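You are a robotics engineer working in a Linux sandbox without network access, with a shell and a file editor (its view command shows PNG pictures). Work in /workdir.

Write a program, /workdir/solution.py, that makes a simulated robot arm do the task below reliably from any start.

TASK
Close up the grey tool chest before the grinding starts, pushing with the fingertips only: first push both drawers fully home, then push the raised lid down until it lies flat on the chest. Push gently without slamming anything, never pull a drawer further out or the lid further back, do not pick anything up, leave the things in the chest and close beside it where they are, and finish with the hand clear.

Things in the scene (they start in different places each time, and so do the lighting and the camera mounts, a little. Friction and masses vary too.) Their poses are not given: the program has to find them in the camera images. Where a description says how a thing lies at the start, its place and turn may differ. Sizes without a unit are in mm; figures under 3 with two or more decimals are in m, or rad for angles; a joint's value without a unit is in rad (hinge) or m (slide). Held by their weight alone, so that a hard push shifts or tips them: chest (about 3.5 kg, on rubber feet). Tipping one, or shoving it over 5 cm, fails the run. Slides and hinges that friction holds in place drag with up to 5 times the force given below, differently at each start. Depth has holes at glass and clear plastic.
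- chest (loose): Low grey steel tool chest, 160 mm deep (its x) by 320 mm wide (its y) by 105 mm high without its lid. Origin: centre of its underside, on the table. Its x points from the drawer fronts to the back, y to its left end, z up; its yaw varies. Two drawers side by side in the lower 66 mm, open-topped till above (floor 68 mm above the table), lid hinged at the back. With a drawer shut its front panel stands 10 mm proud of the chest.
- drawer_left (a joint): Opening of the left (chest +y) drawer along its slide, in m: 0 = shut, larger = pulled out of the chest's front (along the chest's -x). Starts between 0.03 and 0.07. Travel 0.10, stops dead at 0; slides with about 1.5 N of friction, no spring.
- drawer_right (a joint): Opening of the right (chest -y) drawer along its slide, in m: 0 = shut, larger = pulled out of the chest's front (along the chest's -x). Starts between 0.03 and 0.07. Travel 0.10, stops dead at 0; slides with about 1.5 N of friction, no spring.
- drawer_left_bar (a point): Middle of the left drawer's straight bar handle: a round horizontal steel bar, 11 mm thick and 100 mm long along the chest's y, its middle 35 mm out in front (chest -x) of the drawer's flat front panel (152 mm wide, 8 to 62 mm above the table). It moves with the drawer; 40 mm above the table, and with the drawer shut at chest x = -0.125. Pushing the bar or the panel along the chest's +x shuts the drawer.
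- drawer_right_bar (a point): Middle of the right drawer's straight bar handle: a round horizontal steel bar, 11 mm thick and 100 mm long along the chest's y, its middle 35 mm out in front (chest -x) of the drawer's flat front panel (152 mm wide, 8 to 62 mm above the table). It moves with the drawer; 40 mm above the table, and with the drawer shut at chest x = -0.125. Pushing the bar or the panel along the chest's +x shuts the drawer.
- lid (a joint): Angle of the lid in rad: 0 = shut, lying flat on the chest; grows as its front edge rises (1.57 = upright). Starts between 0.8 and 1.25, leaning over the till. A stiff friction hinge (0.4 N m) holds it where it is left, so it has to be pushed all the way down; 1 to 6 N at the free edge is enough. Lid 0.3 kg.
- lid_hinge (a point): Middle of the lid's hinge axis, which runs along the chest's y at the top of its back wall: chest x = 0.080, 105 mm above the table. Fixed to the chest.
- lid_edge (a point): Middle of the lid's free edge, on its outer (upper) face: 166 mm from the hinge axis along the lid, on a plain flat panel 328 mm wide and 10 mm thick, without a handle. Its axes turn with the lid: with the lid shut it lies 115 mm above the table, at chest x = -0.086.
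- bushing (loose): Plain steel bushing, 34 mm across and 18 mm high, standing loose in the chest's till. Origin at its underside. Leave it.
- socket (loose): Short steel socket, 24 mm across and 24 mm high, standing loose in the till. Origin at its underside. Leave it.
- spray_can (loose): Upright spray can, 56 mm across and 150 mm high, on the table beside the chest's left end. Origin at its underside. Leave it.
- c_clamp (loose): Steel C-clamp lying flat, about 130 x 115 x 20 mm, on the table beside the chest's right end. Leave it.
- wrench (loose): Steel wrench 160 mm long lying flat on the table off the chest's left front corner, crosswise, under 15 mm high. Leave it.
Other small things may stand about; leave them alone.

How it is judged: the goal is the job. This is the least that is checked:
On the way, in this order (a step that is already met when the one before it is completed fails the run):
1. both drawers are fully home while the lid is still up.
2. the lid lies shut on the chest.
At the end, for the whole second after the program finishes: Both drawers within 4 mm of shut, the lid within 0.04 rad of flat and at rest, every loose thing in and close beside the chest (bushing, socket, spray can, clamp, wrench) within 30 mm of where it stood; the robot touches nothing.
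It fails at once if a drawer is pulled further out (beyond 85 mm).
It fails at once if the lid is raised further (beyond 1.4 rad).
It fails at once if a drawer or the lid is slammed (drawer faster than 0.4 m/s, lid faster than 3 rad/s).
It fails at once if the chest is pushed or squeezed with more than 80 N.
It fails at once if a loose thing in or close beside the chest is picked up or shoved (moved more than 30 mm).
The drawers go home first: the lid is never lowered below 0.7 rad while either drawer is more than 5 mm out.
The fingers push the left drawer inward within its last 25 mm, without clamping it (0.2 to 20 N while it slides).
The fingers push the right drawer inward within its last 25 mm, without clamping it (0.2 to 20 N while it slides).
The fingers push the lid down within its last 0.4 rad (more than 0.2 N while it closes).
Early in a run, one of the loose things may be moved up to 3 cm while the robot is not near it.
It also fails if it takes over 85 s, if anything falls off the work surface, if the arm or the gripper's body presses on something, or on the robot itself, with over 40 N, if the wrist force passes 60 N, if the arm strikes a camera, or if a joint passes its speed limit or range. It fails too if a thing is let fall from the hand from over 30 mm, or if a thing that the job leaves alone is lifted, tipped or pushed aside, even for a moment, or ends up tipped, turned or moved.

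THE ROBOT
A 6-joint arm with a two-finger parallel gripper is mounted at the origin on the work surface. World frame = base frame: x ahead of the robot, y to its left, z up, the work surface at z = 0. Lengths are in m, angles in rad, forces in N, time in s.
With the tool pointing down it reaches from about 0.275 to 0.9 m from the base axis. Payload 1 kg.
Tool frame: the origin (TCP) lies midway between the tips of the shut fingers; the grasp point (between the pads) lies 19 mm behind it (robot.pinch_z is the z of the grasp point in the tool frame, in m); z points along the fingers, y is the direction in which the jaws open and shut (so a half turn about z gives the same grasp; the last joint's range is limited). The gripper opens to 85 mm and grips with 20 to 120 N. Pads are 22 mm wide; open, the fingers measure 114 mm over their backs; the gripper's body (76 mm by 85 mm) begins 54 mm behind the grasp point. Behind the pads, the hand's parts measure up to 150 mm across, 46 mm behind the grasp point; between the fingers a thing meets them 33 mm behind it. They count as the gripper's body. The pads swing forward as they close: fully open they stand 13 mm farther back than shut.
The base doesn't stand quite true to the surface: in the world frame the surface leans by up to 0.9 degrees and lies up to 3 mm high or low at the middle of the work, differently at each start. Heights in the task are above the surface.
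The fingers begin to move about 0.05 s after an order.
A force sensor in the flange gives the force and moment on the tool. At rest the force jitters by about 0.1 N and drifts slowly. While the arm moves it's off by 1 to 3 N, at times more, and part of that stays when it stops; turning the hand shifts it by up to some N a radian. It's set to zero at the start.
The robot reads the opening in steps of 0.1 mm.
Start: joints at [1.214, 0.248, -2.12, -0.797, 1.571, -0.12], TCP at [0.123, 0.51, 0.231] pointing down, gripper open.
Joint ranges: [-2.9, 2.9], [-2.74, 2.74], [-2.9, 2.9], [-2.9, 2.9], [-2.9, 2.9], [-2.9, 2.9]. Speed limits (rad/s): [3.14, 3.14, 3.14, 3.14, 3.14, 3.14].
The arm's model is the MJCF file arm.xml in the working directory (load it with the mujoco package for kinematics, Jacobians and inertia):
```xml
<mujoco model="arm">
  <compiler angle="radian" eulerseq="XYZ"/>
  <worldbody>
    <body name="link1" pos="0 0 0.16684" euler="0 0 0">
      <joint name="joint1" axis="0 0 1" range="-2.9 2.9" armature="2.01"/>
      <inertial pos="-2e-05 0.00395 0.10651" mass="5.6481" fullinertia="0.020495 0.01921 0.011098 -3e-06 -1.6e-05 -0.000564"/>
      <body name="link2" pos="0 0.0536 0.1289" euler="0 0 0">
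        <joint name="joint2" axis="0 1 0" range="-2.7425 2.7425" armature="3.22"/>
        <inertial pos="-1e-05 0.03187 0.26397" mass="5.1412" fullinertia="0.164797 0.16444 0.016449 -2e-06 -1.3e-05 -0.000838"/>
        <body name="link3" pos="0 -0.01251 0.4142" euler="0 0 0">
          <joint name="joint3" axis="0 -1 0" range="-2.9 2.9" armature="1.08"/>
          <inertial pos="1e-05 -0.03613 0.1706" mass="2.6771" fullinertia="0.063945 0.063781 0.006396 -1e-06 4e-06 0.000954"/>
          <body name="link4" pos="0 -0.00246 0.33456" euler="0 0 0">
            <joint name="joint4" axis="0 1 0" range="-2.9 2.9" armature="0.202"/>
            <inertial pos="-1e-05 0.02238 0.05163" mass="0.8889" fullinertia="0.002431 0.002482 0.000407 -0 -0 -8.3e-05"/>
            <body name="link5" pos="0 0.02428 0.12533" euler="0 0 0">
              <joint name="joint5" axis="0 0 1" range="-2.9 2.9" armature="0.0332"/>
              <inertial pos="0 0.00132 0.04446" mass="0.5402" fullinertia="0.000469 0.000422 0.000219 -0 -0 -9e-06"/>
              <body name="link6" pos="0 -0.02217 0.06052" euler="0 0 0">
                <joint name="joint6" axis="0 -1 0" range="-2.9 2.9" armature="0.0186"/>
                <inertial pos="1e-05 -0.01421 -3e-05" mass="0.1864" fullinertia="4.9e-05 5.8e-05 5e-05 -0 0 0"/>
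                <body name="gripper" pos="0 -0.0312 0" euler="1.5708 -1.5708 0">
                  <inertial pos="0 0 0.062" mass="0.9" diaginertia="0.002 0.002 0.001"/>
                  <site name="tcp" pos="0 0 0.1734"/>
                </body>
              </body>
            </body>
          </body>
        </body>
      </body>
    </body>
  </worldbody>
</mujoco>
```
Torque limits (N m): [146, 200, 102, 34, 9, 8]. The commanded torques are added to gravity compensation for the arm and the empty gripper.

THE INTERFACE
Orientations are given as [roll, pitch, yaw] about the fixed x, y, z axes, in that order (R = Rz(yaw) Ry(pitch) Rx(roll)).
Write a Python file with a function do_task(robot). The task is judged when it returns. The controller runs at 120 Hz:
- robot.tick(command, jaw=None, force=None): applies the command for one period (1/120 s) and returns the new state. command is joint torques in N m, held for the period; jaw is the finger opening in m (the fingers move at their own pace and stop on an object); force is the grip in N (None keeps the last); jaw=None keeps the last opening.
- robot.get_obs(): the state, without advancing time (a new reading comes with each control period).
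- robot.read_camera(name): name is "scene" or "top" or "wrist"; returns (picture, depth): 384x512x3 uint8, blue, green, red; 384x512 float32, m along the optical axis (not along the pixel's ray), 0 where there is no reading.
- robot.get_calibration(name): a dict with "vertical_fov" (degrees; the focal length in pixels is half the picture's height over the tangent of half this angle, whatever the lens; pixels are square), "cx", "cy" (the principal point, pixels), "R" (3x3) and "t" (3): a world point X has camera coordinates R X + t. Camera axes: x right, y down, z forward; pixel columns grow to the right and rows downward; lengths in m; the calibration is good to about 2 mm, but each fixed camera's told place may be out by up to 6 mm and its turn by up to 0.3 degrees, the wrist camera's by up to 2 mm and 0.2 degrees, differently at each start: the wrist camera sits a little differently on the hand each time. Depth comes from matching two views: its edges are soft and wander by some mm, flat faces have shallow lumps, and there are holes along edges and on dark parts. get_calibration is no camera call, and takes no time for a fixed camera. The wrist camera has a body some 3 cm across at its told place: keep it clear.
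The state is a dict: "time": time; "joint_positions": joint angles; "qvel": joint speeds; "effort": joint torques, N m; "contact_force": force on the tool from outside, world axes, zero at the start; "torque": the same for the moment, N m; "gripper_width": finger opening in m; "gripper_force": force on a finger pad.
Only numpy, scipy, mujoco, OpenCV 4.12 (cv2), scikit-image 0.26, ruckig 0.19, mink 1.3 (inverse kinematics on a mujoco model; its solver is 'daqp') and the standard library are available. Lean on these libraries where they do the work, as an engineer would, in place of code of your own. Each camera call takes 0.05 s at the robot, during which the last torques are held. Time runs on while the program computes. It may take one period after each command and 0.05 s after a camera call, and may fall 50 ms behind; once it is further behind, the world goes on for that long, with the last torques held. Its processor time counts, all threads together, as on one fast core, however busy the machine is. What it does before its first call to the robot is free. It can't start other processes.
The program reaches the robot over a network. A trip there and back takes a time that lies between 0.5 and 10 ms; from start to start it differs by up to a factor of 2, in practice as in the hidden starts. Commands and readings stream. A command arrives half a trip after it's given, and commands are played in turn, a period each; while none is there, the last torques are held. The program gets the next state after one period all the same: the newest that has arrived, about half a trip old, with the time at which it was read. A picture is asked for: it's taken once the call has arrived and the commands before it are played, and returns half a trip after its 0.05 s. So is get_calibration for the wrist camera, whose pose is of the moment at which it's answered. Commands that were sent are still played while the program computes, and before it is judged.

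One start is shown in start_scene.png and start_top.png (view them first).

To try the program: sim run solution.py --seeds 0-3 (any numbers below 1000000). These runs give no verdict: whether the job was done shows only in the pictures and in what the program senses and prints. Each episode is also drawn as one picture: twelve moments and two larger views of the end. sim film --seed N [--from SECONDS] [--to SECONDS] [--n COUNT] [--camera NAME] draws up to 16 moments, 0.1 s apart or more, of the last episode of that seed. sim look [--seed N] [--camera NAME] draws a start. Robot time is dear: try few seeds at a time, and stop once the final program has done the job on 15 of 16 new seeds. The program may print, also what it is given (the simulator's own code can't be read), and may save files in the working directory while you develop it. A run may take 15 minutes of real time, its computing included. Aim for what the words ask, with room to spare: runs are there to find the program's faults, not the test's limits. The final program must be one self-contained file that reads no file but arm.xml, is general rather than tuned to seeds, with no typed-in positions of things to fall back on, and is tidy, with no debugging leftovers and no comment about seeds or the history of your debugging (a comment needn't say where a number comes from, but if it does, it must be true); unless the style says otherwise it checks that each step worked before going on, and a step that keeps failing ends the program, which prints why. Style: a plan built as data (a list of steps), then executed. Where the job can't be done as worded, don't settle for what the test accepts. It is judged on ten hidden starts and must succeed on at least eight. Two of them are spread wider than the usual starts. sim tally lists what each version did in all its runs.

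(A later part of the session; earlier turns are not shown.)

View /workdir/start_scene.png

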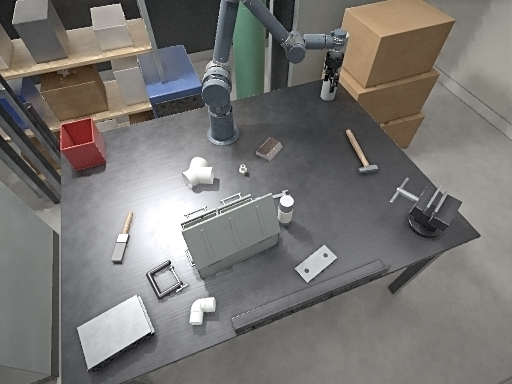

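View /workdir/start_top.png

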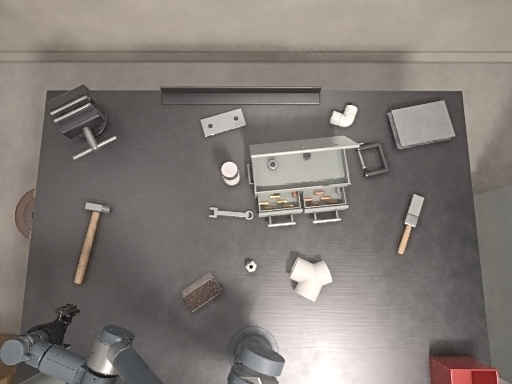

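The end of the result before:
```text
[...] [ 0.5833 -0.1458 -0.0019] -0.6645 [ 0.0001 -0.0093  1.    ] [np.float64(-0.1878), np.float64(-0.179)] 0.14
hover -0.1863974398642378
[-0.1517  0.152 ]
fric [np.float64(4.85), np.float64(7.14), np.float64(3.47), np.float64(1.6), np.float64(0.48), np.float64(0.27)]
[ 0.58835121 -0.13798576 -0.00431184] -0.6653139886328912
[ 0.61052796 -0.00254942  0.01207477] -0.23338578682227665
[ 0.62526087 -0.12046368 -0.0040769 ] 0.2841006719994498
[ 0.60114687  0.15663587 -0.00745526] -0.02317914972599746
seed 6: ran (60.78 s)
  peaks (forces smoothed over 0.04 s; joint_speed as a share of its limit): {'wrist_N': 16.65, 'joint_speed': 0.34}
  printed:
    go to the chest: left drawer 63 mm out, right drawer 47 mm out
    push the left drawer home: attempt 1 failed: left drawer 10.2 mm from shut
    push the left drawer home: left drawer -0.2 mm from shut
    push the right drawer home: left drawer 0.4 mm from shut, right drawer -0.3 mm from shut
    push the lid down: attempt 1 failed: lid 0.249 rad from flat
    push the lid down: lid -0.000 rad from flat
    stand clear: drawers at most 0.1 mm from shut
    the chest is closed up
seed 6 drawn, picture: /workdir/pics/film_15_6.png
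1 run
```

```bash
cd /workdir; sim run solution.py --seeds 100-107
```

```text
seed 100: ran (43.68 s)
  peaks (forces smoothed over 0.04 s; joint_speed as a share of its limit): {'wrist_N': 15.03, 'joint_speed': 0.33}
  printed:
    go to the chest: left drawer 54 mm out, right drawer 30 mm out
    push the left drawer home: left drawer -1.1 mm from shut
    push the right drawer home: left drawer -1.4 mm from shut, right drawer -0.7 mm from shut
    push the lid down: lid -0.001 rad from flat
    stand clear: drawers at most 0.1 mm from shut
    the chest is closed up
seed 101: ran (43.61 s)
  peaks (forces smoothed over 0.04 s; joint_speed as a share of its limit): {'wrist_N': 18.06, 'joint_speed': 0.35}
  printed:
    go to the chest: left drawer 60 mm out, right drawer 44 mm out
    push the left drawer home: left drawer 0.4 mm from shut
    push the right drawer home: left drawer 0.1 mm from shut, right drawer -0.2 mm from shut
    push the lid down: lid -0.002 rad from flat
    stand clear: drawers at most 0.8 mm from shut
    the chest is closed up
seed 102: ran (41.85 s)
  peaks (forces smoothed over 0.04 s; joint_speed as a share of its limit): {'wrist_N': 18.18, 'joint_speed': 0.34}
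  printed:
    go to the chest: left drawer 41 mm out, right drawer 31 mm out
    push the left drawer home: left drawer -0.2 mm from shut
    push the right drawer home: left drawer -0.2 mm from shut, right drawer -1.1 mm from shut
    push the lid down: lid -0.001 rad from flat
    stand clear: drawers at most -0.5 mm from shut
    the chest is closed up
seed 103: ran (43.86 s)
  peaks (forces smoothed over 0.04 s; joint_speed as a share of its limit): {'wrist_N': 15.59, 'joint_speed': 0.32}
  printed:
    go to the chest: left drawer 47 mm out, right drawer 54 mm out
    push the left drawer home: left drawer -1.2 mm from shut
    push the right drawer home: left drawer -0.5 mm from shut, right drawer -0.6 mm from shut
    push the lid down: lid -0.001 rad from flat
    stand clear: drawers at most -0.1 mm from shut
    the chest is closed up
seed 104: ran (43.9 s)
  peaks (forces smoothed over 0.04 s; joint_speed as a share of its limit): {'wrist_N': 18.84, 'joint_speed': 0.34}
  printed:
    go to the chest: left drawer 40 mm out, right drawer 57 mm out
    push the left drawer home: left drawer -1.4 mm from shut
    push the right drawer home: left drawer -0.9 mm from shut, right drawer -0.1 mm from shut
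    push the lid down: lid -0.001 rad from flat
    stand clear: drawers at most -0.6 mm from shut
    the chest is closed up
seed 105: ran (43.78 s)
  peaks (forces smoothed over 0.04 s; joint_speed as a share of its limit): {'wrist_N': 17.78, 'joint_speed': 0.36}
  printed:
    go to the chest: left drawer 49 mm out, right drawer 54 mm out
    push the left drawer home: left drawer -1.1 mm from shut
    push the right drawer home: left drawer -1.0 mm from shut, right drawer -0.7 mm from shut
    push the lid down: lid -0.001 rad from flat
    stand clear: drawers at most 0.0 mm from shut
    the chest is closed up
seed 106: ran (45.27 s)
  peaks (forces smoothed over 0.04 s; joint_speed as a share of its limit): {'wrist_N': 18.65, 'joint_speed': 0.32}
  printed:
    go to the chest: left drawer 42 mm out, right drawer 69 mm out
    push the left drawer home: left drawer -1.2 mm from shut
    push the right drawer home: left drawer -0.8 mm from shut, right drawer 0.4 mm from shut
    push the lid down: lid -0.000 rad from flat
    stand clear: drawers at most 0.1 mm from shut
    the chest is closed up
seed 107: ran (42.79 s)
  peaks (forces smoothed over 0.04 s; joint_speed as a share of its limit): {'wrist_N': 16.86, 'joint_speed': 0.34}
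  printed:
    go to the chest: left drawer 31 mm out, right drawer 43 mm out
    push the left drawer home: left drawer -1.1 mm from shut
    push the right drawer home: left drawer -1.5 mm from shut, right drawer -0.4 mm from shut
    push the lid down: lid -0.001 rad from flat
    stand clear: drawers at most -0.4 mm from shut
    the chest is closed up
seed 100 drawn, picture: /workdir/pics/film_23_100.png
seed 101 drawn, picture: /workdir/pics/film_23_101.png
seed 102 drawn, picture: /workdir/pics/film_23_102.png
seed 103 drawn, picture: /workdir/pics/film_23_103.png
seed 104 drawn, picture: /workdir/pics/film_23_104.png
seed 105 drawn, picture: /workdir/pics/film_23_105.png
seed 106 drawn, picture: /workdir/pics/film_23_106.png
seed 107 drawn, picture: /workdir/pics/film_23_107.png
8 run
```

```bash
cd /workdir; sim run solution.py --seeds 108-115 | grep -v drawn; python - <<'E'
import cv2,glob,numpy as np
for n,rg in (('a',range(100,108)),('b',range(108,116))):
    T=[]
    for s in rg:
        im=cv2.imread(glob.glob(f'pics/film_*_{s}.png')[0])
        c=lambda x:cv2.resize(x[50:200,50:250],(400,300),interpolation=cv2.INTER_CUBIC)
        T.append(np.hstack([c(im[:225,:300]),c(im[450:675,900:]),cv2.resize(im[675:,:600],(400,300))[:,:]]))
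    cv2.imwrite(n+'.png',np.vstack([np.hstack(T[i:i+2]) for i in range(0,8,2)]))
E
sim tally
```

View /workdir/a.png

View /workdir/b.png

```text
seed 108: ran (42.43 s)
  peaks (forces smoothed over 0.04 s; joint_speed as a share of its limit): {'wrist_N': 16.77, 'joint_speed': 0.35}
  printed:
    go to the chest: left drawer 34 mm out, right drawer 39 mm out
    push the left drawer home: left drawer -1.4 mm from shut
    push the right drawer home: left drawer -0.7 mm from shut, right drawer 0.0 mm from shut
    push the lid down: lid -0.001 rad from flat
    stand clear: drawers at most 0.5 mm from shut
    the chest is closed up
seed 109: ran (42.96 s)
  peaks (forces smoothed over 0.04 s; joint_speed as a share of its limit): {'wrist_N': 16.16, 'joint_speed': 0.35}
  printed:
    go to the chest: left drawer 44 mm out, right drawer 39 mm out
    push the left drawer home: left drawer -1.3 mm from shut
    push the right drawer home: left drawer -1.3 mm from shut, right drawer -0.7 mm from shut
    push the lid down: lid -0.001 rad from flat
    stand clear: drawers at most -0.7 mm from shut
    the chest is closed up
seed 110: ran (44.09 s)
  peaks (forces smoothed over 0.04 s; joint_speed as a share of its limit): {'wrist_N': 18.9, 'joint_speed': 0.34}
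  printed:
    go to the chest: left drawer 62 mm out, right drawer 42 mm out
    push the left drawer home: left drawer -1.5 mm from shut
    push the right drawer home: left drawer -1.2 mm from shut, right drawer -0.8 mm from shut
    push the lid down: lid -0.001 rad from flat
    stand clear: drawers at most -0.5 mm from shut
    the chest is closed up
seed 111: ran (42.61 s)
  peaks (forces smoothed over 0.04 s; joint_speed as a share of its limit): {'wrist_N': 18.8, 'joint_speed': 0.33}
  printed:
    go to the chest: left drawer 36 mm out, right drawer 32 mm out
    push the left drawer home: left drawer -0.6 mm from shut
    push the right drawer home: left drawer -1.0 mm from shut, right drawer -0.7 mm from shut
    push the lid down: lid -0.001 rad from flat
    stand clear: drawers at most 0.2 mm from shut
    the chest is closed up
seed 112: ran (42.54 s)
  peaks (forces smoothed over 0.04 s; joint_speed as a share of its limit): {'wrist_N': 18.75, 'joint_speed': 0.33}
  printed:
    go to the chest: left drawer 29 mm out, right drawer 57 mm out
    push the left drawer home: left drawer -0.6 mm from shut
    push the right drawer home: left drawer -0.0 mm from shut, right drawer -1.0 mm from shut
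    push the lid down: lid -0.002 rad from flat
    stand clear: drawers at most -0.5 mm from shut
    the chest is closed up
seed 113: ran (44.52 s)
  peaks (forces smoothed over 0.04 s; joint_speed as a share of its limit): {'wrist_N': 16.7, 'joint_speed': 0.34}
  printed:
    go to the chest: left drawer 54 mm out, right drawer 43 mm out
    push the left drawer home: left drawer 0.2 mm from shut
    push the right drawer home: left drawer -0.4 mm from shut, right drawer -1.5 mm from shut
    push the lid down: lid -0.002 rad from flat
    stand clear: drawers at most -0.6 mm from shut
    the chest is closed up
seed 114: ran (42.78 s)
  peaks (forces smoothed over 0.04 s; joint_speed as a share of its limit): {'wrist_N': 17.03, 'joint_speed': 0.34}
  printed:
    go to the chest: left drawer 43 mm out, right drawer 34 mm out
    push the left drawer home: left drawer 0.4 mm from shut
    push the right drawer home: left drawer -0.1 mm from shut, right drawer -1.0 mm from shut
    push the lid down: lid -0.001 rad from flat
    stand clear: drawers at most -0.6 mm from shut
    the chest is closed up
seed 115: ran (41.99 s)
  peaks (forces smoothed over 0.04 s; joint_speed as a share of its limit): {'wrist_N': 17.88, 'joint_speed': 0.34}
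  printed:
    go to the chest: left drawer 56 mm out, right drawer 43 mm out
    push the left drawer home: left drawer -0.3 mm from shut
    push the right drawer home: left drawer -1.2 mm from shut, right drawer -0.2 mm from shut
    push the lid down: lid -0.002 rad from flat
    stand clear: drawers at most 0.4 mm from shut
    the chest is closed up
8 run
version 1, grab.py: 4 runs, on seeds 0-3; peak wrist force 1 N, highest fall 0 mm, largest shift of a thing to be left alone 0 mm
version 2, dev1.py: 3 runs, on seeds 0-2; peak wrist force 2 N, highest fall 0 mm, largest shift of a thing to be left alone 0 mm
version 3, dev.py: 2 runs, on seeds 0-1; peak wrist force 17 N, highest fall 0 mm, largest shift of a thing to be left alone 0 mm
version 4, dev.py: 4 runs, on seeds 2-5; peak wrist force 19 N, highest fall 0 mm, largest shift of a thing to be left alone 0 mm
version 5, fault.py: 1 runs, on seeds 6; peak wrist force 14 N, highest fall 0 mm, largest shift of a thing to be left alone 0 mm
version 6, fault2.py: 1 runs, on seeds 6; peak wrist force 17 N, highest fall 0 mm, largest shift of a thing to be left alone 0 mm
version 7, solution.py as it stands: 16 runs, on seeds 100-115; peak wrist force 19 N, highest fall 0 mm, largest shift of a thing to be left alone 0 mm
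```

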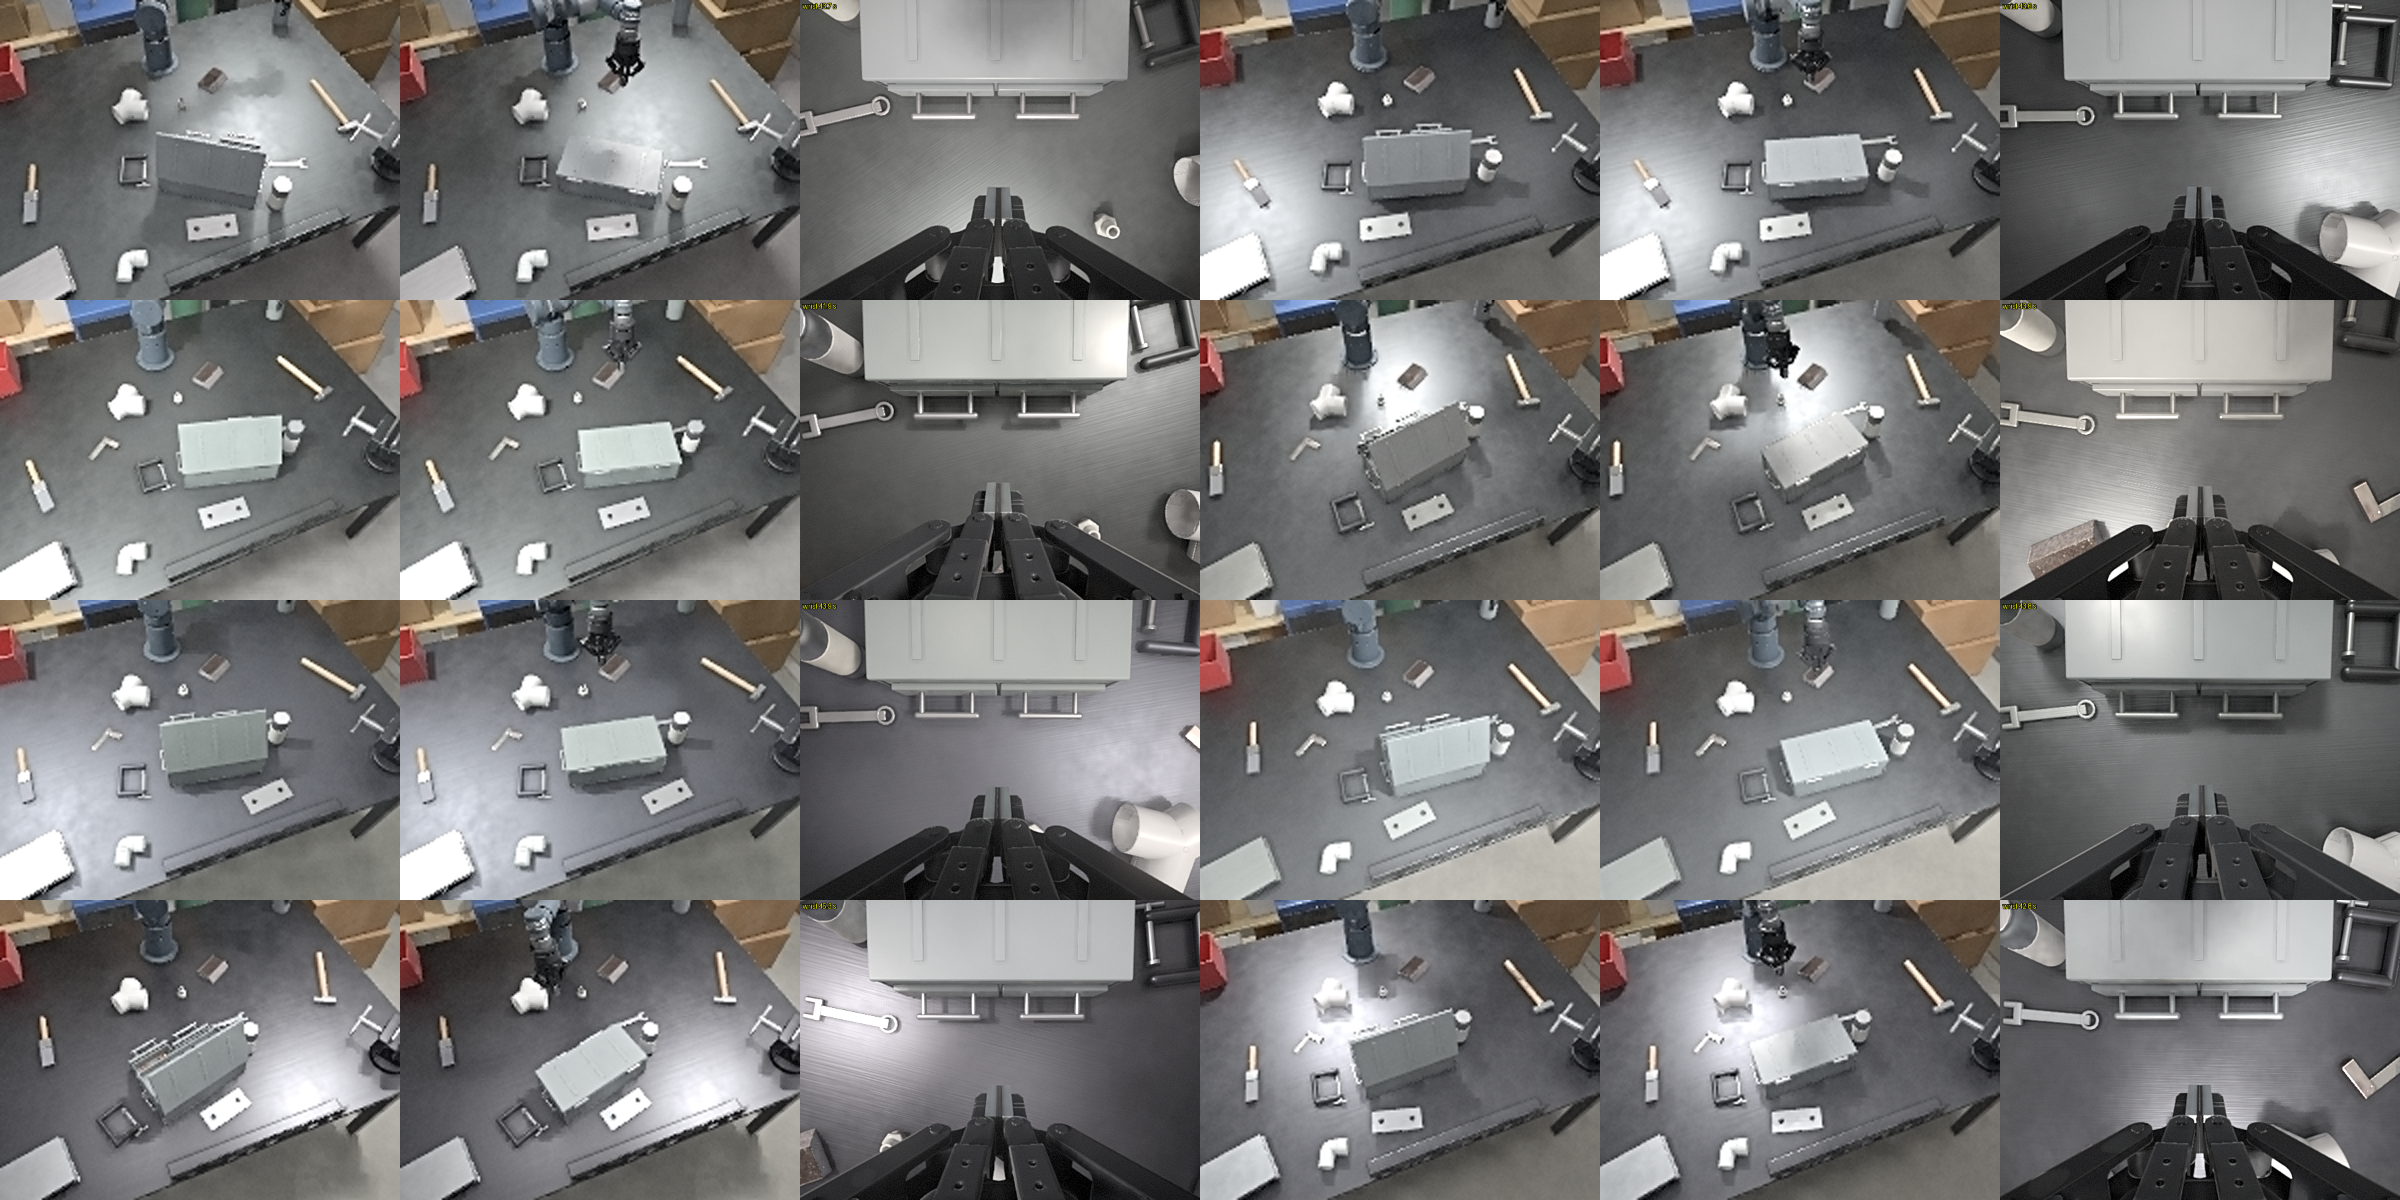

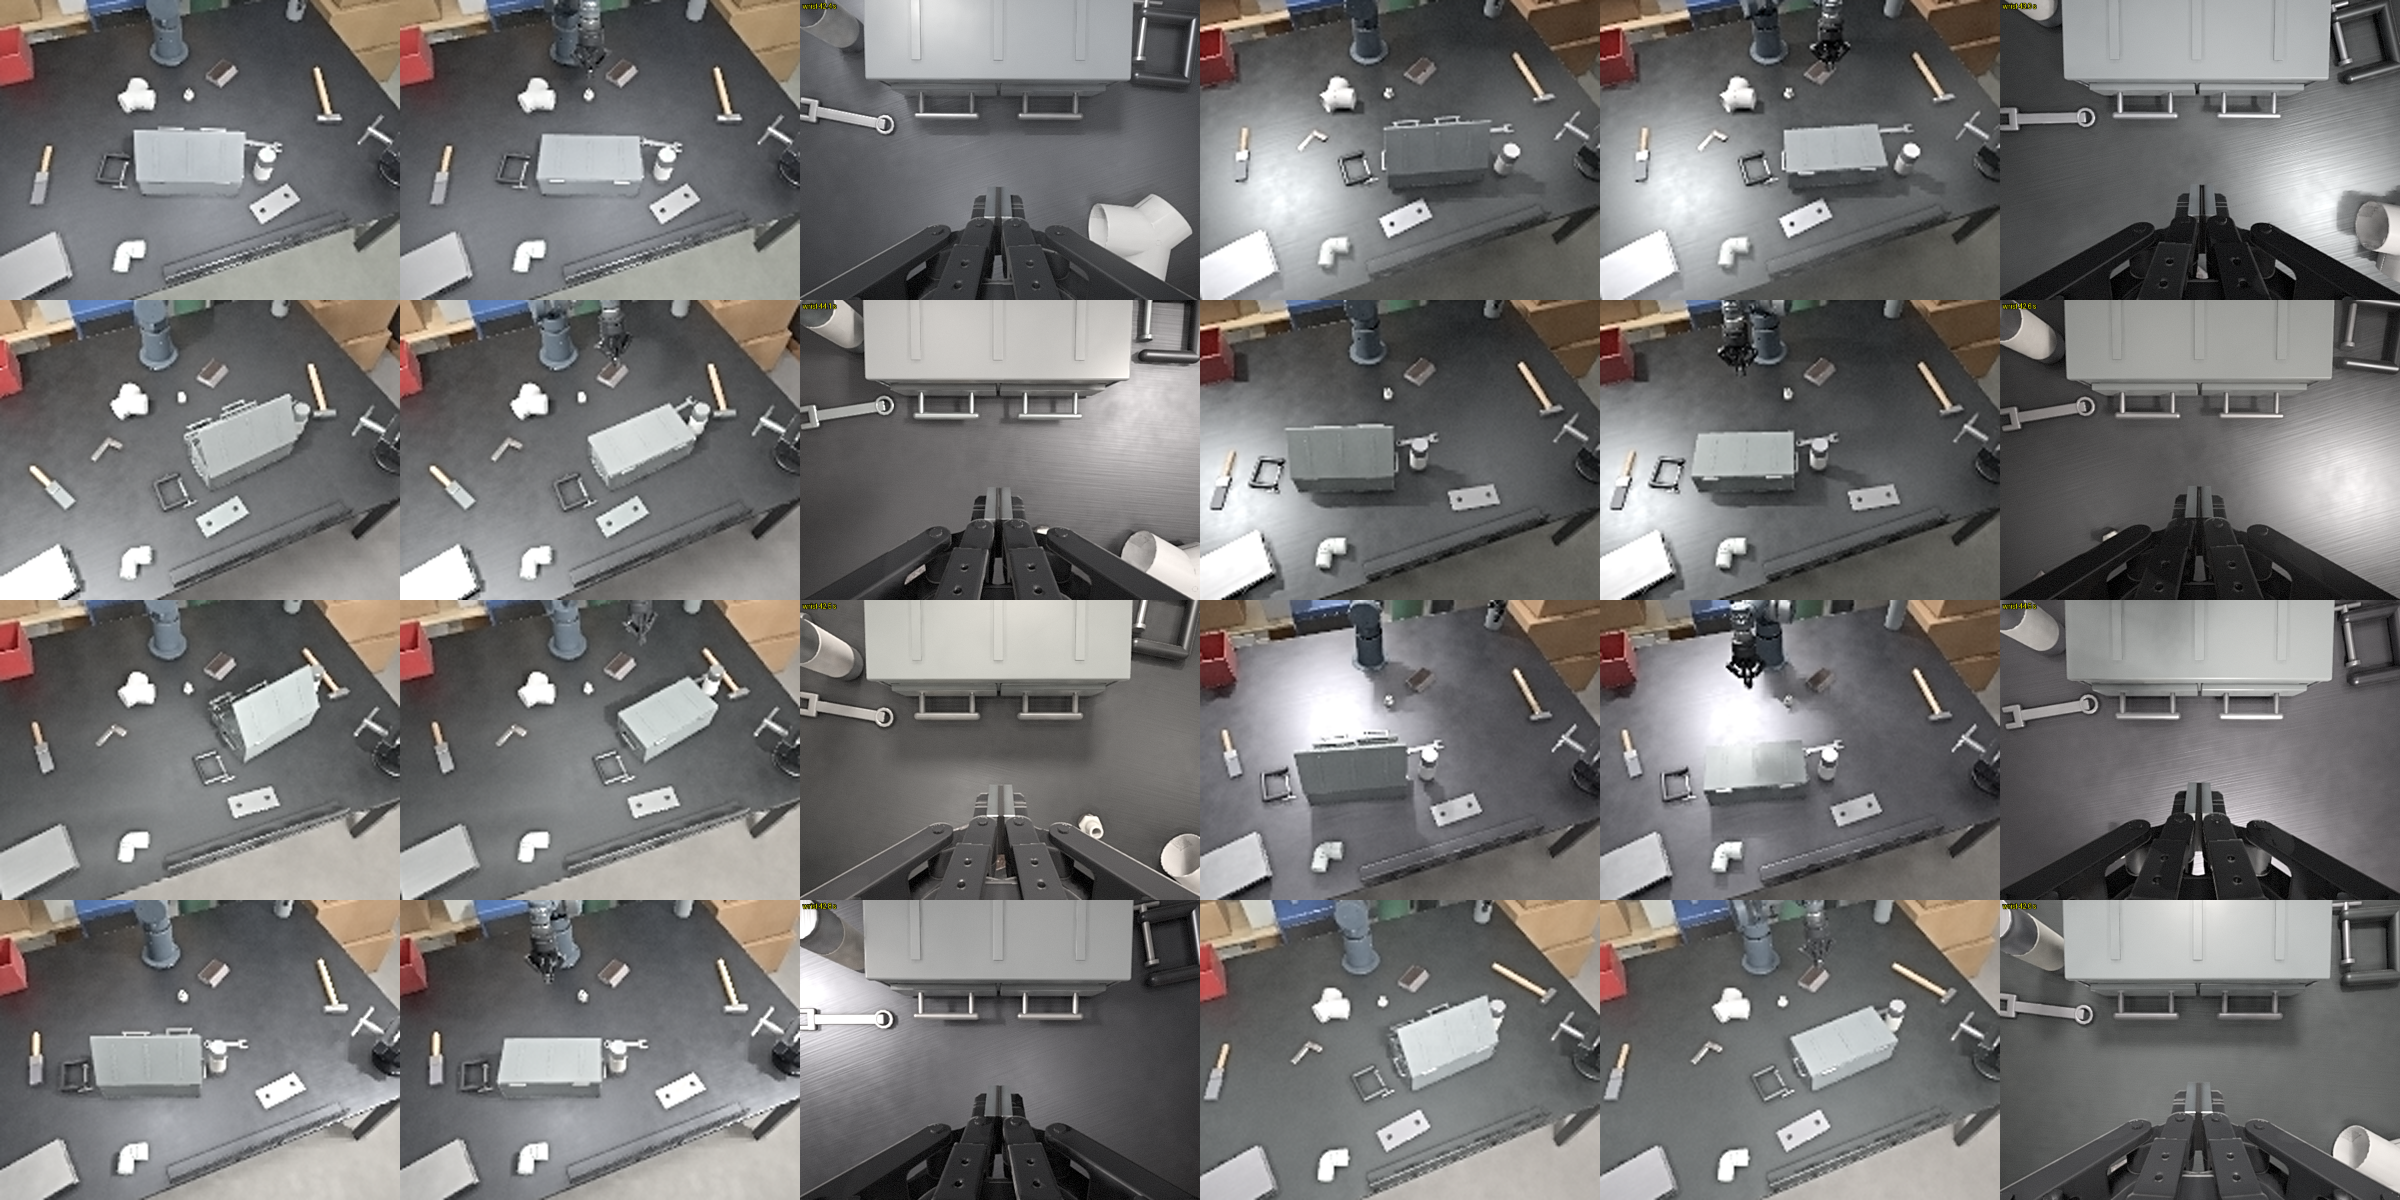

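```bash
cd /workdir; mkdir -p /tmp/scratch; for f in *.py a.png b.png data __pycache__; do [ "$f" = solution.py ] || mv "$f" /tmp/scratch/; done; ls; grep -nE "seed|open\(|pickle|debug" solution.py; sed -n 20,56p solution.py; sim tally | tail -1
```

```text
arm.xml
pics
solution.py
start_scene.png
start_top.png

DT = 1 / 120
ATTEMPTS = 3

# The chest, in its own frame (m).
HINGE = np.array([0.080, 0.0, 0.105])
LID_THICKNESS = 0.010
LID_SHUT_EDGE_X = -0.084      # the shut lid's front edge, as the wrist camera sees it
RIM_X = -0.078                # middle of the front wall's top
END_WALL_Y = 0.158            # middle of an end wall's top
RIM_BAND = (0.099, 0.112)     # heights at which the walls' tops are seen
BAR_BAND = (0.040, 0.050)     # heights at which a bar's top is seen
BAR_SHUT_X = -0.125
BAR_RADIUS = 0.0055
DRAWER_Y = {"left": 0.079, "right": -0.079}
ABOVE_CAN = 0.16              # a height that the raised lid passes and the spray can does not

# The hand.
PAD_HALF_WIDTH = 0.011
PUSH_HEIGHT = 0.026           # fingertip height that puts the bar on the pads' sides
HOVER_HEIGHT = 0.10
APPROACH_GAP = 0.013
LID_PUSH_Y = 0.04             # between the lid's ribs
FRONT_VIEW = ((-0.19, 0.0, 0.28), 0.25)         # fingertip position, tilt
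LID_VIEW = ((0.05, LID_PUSH_Y, 0.35), 0.0)

# Forces (N).
BUMP_FORCE = 15.0             # ends any move through free space
DESCENT_FORCE = 6.0
DRAWER_FORCE_LIMIT = 16.0
DRAWER_SEAT_FORCE = 4.0       # on top of the slide's drag
LID_FORCE_LIMIT = 35.0
LID_SEAT_FORCE = 6.0          # on top of the hinge's drag

# What counts as shut.
DRAWER_TOLERANCE = 0.002      # m
LID_TOLERANCE = 0.02          # rad
version 7, solution.py as it stands: 16 runs, on seeds 100-115; peak wrist force 19 N, highest fall 0 mm, largest shift of a thing to be left alone 0 mm
mv: cannot stat '__pycache__': No such file or directory
```

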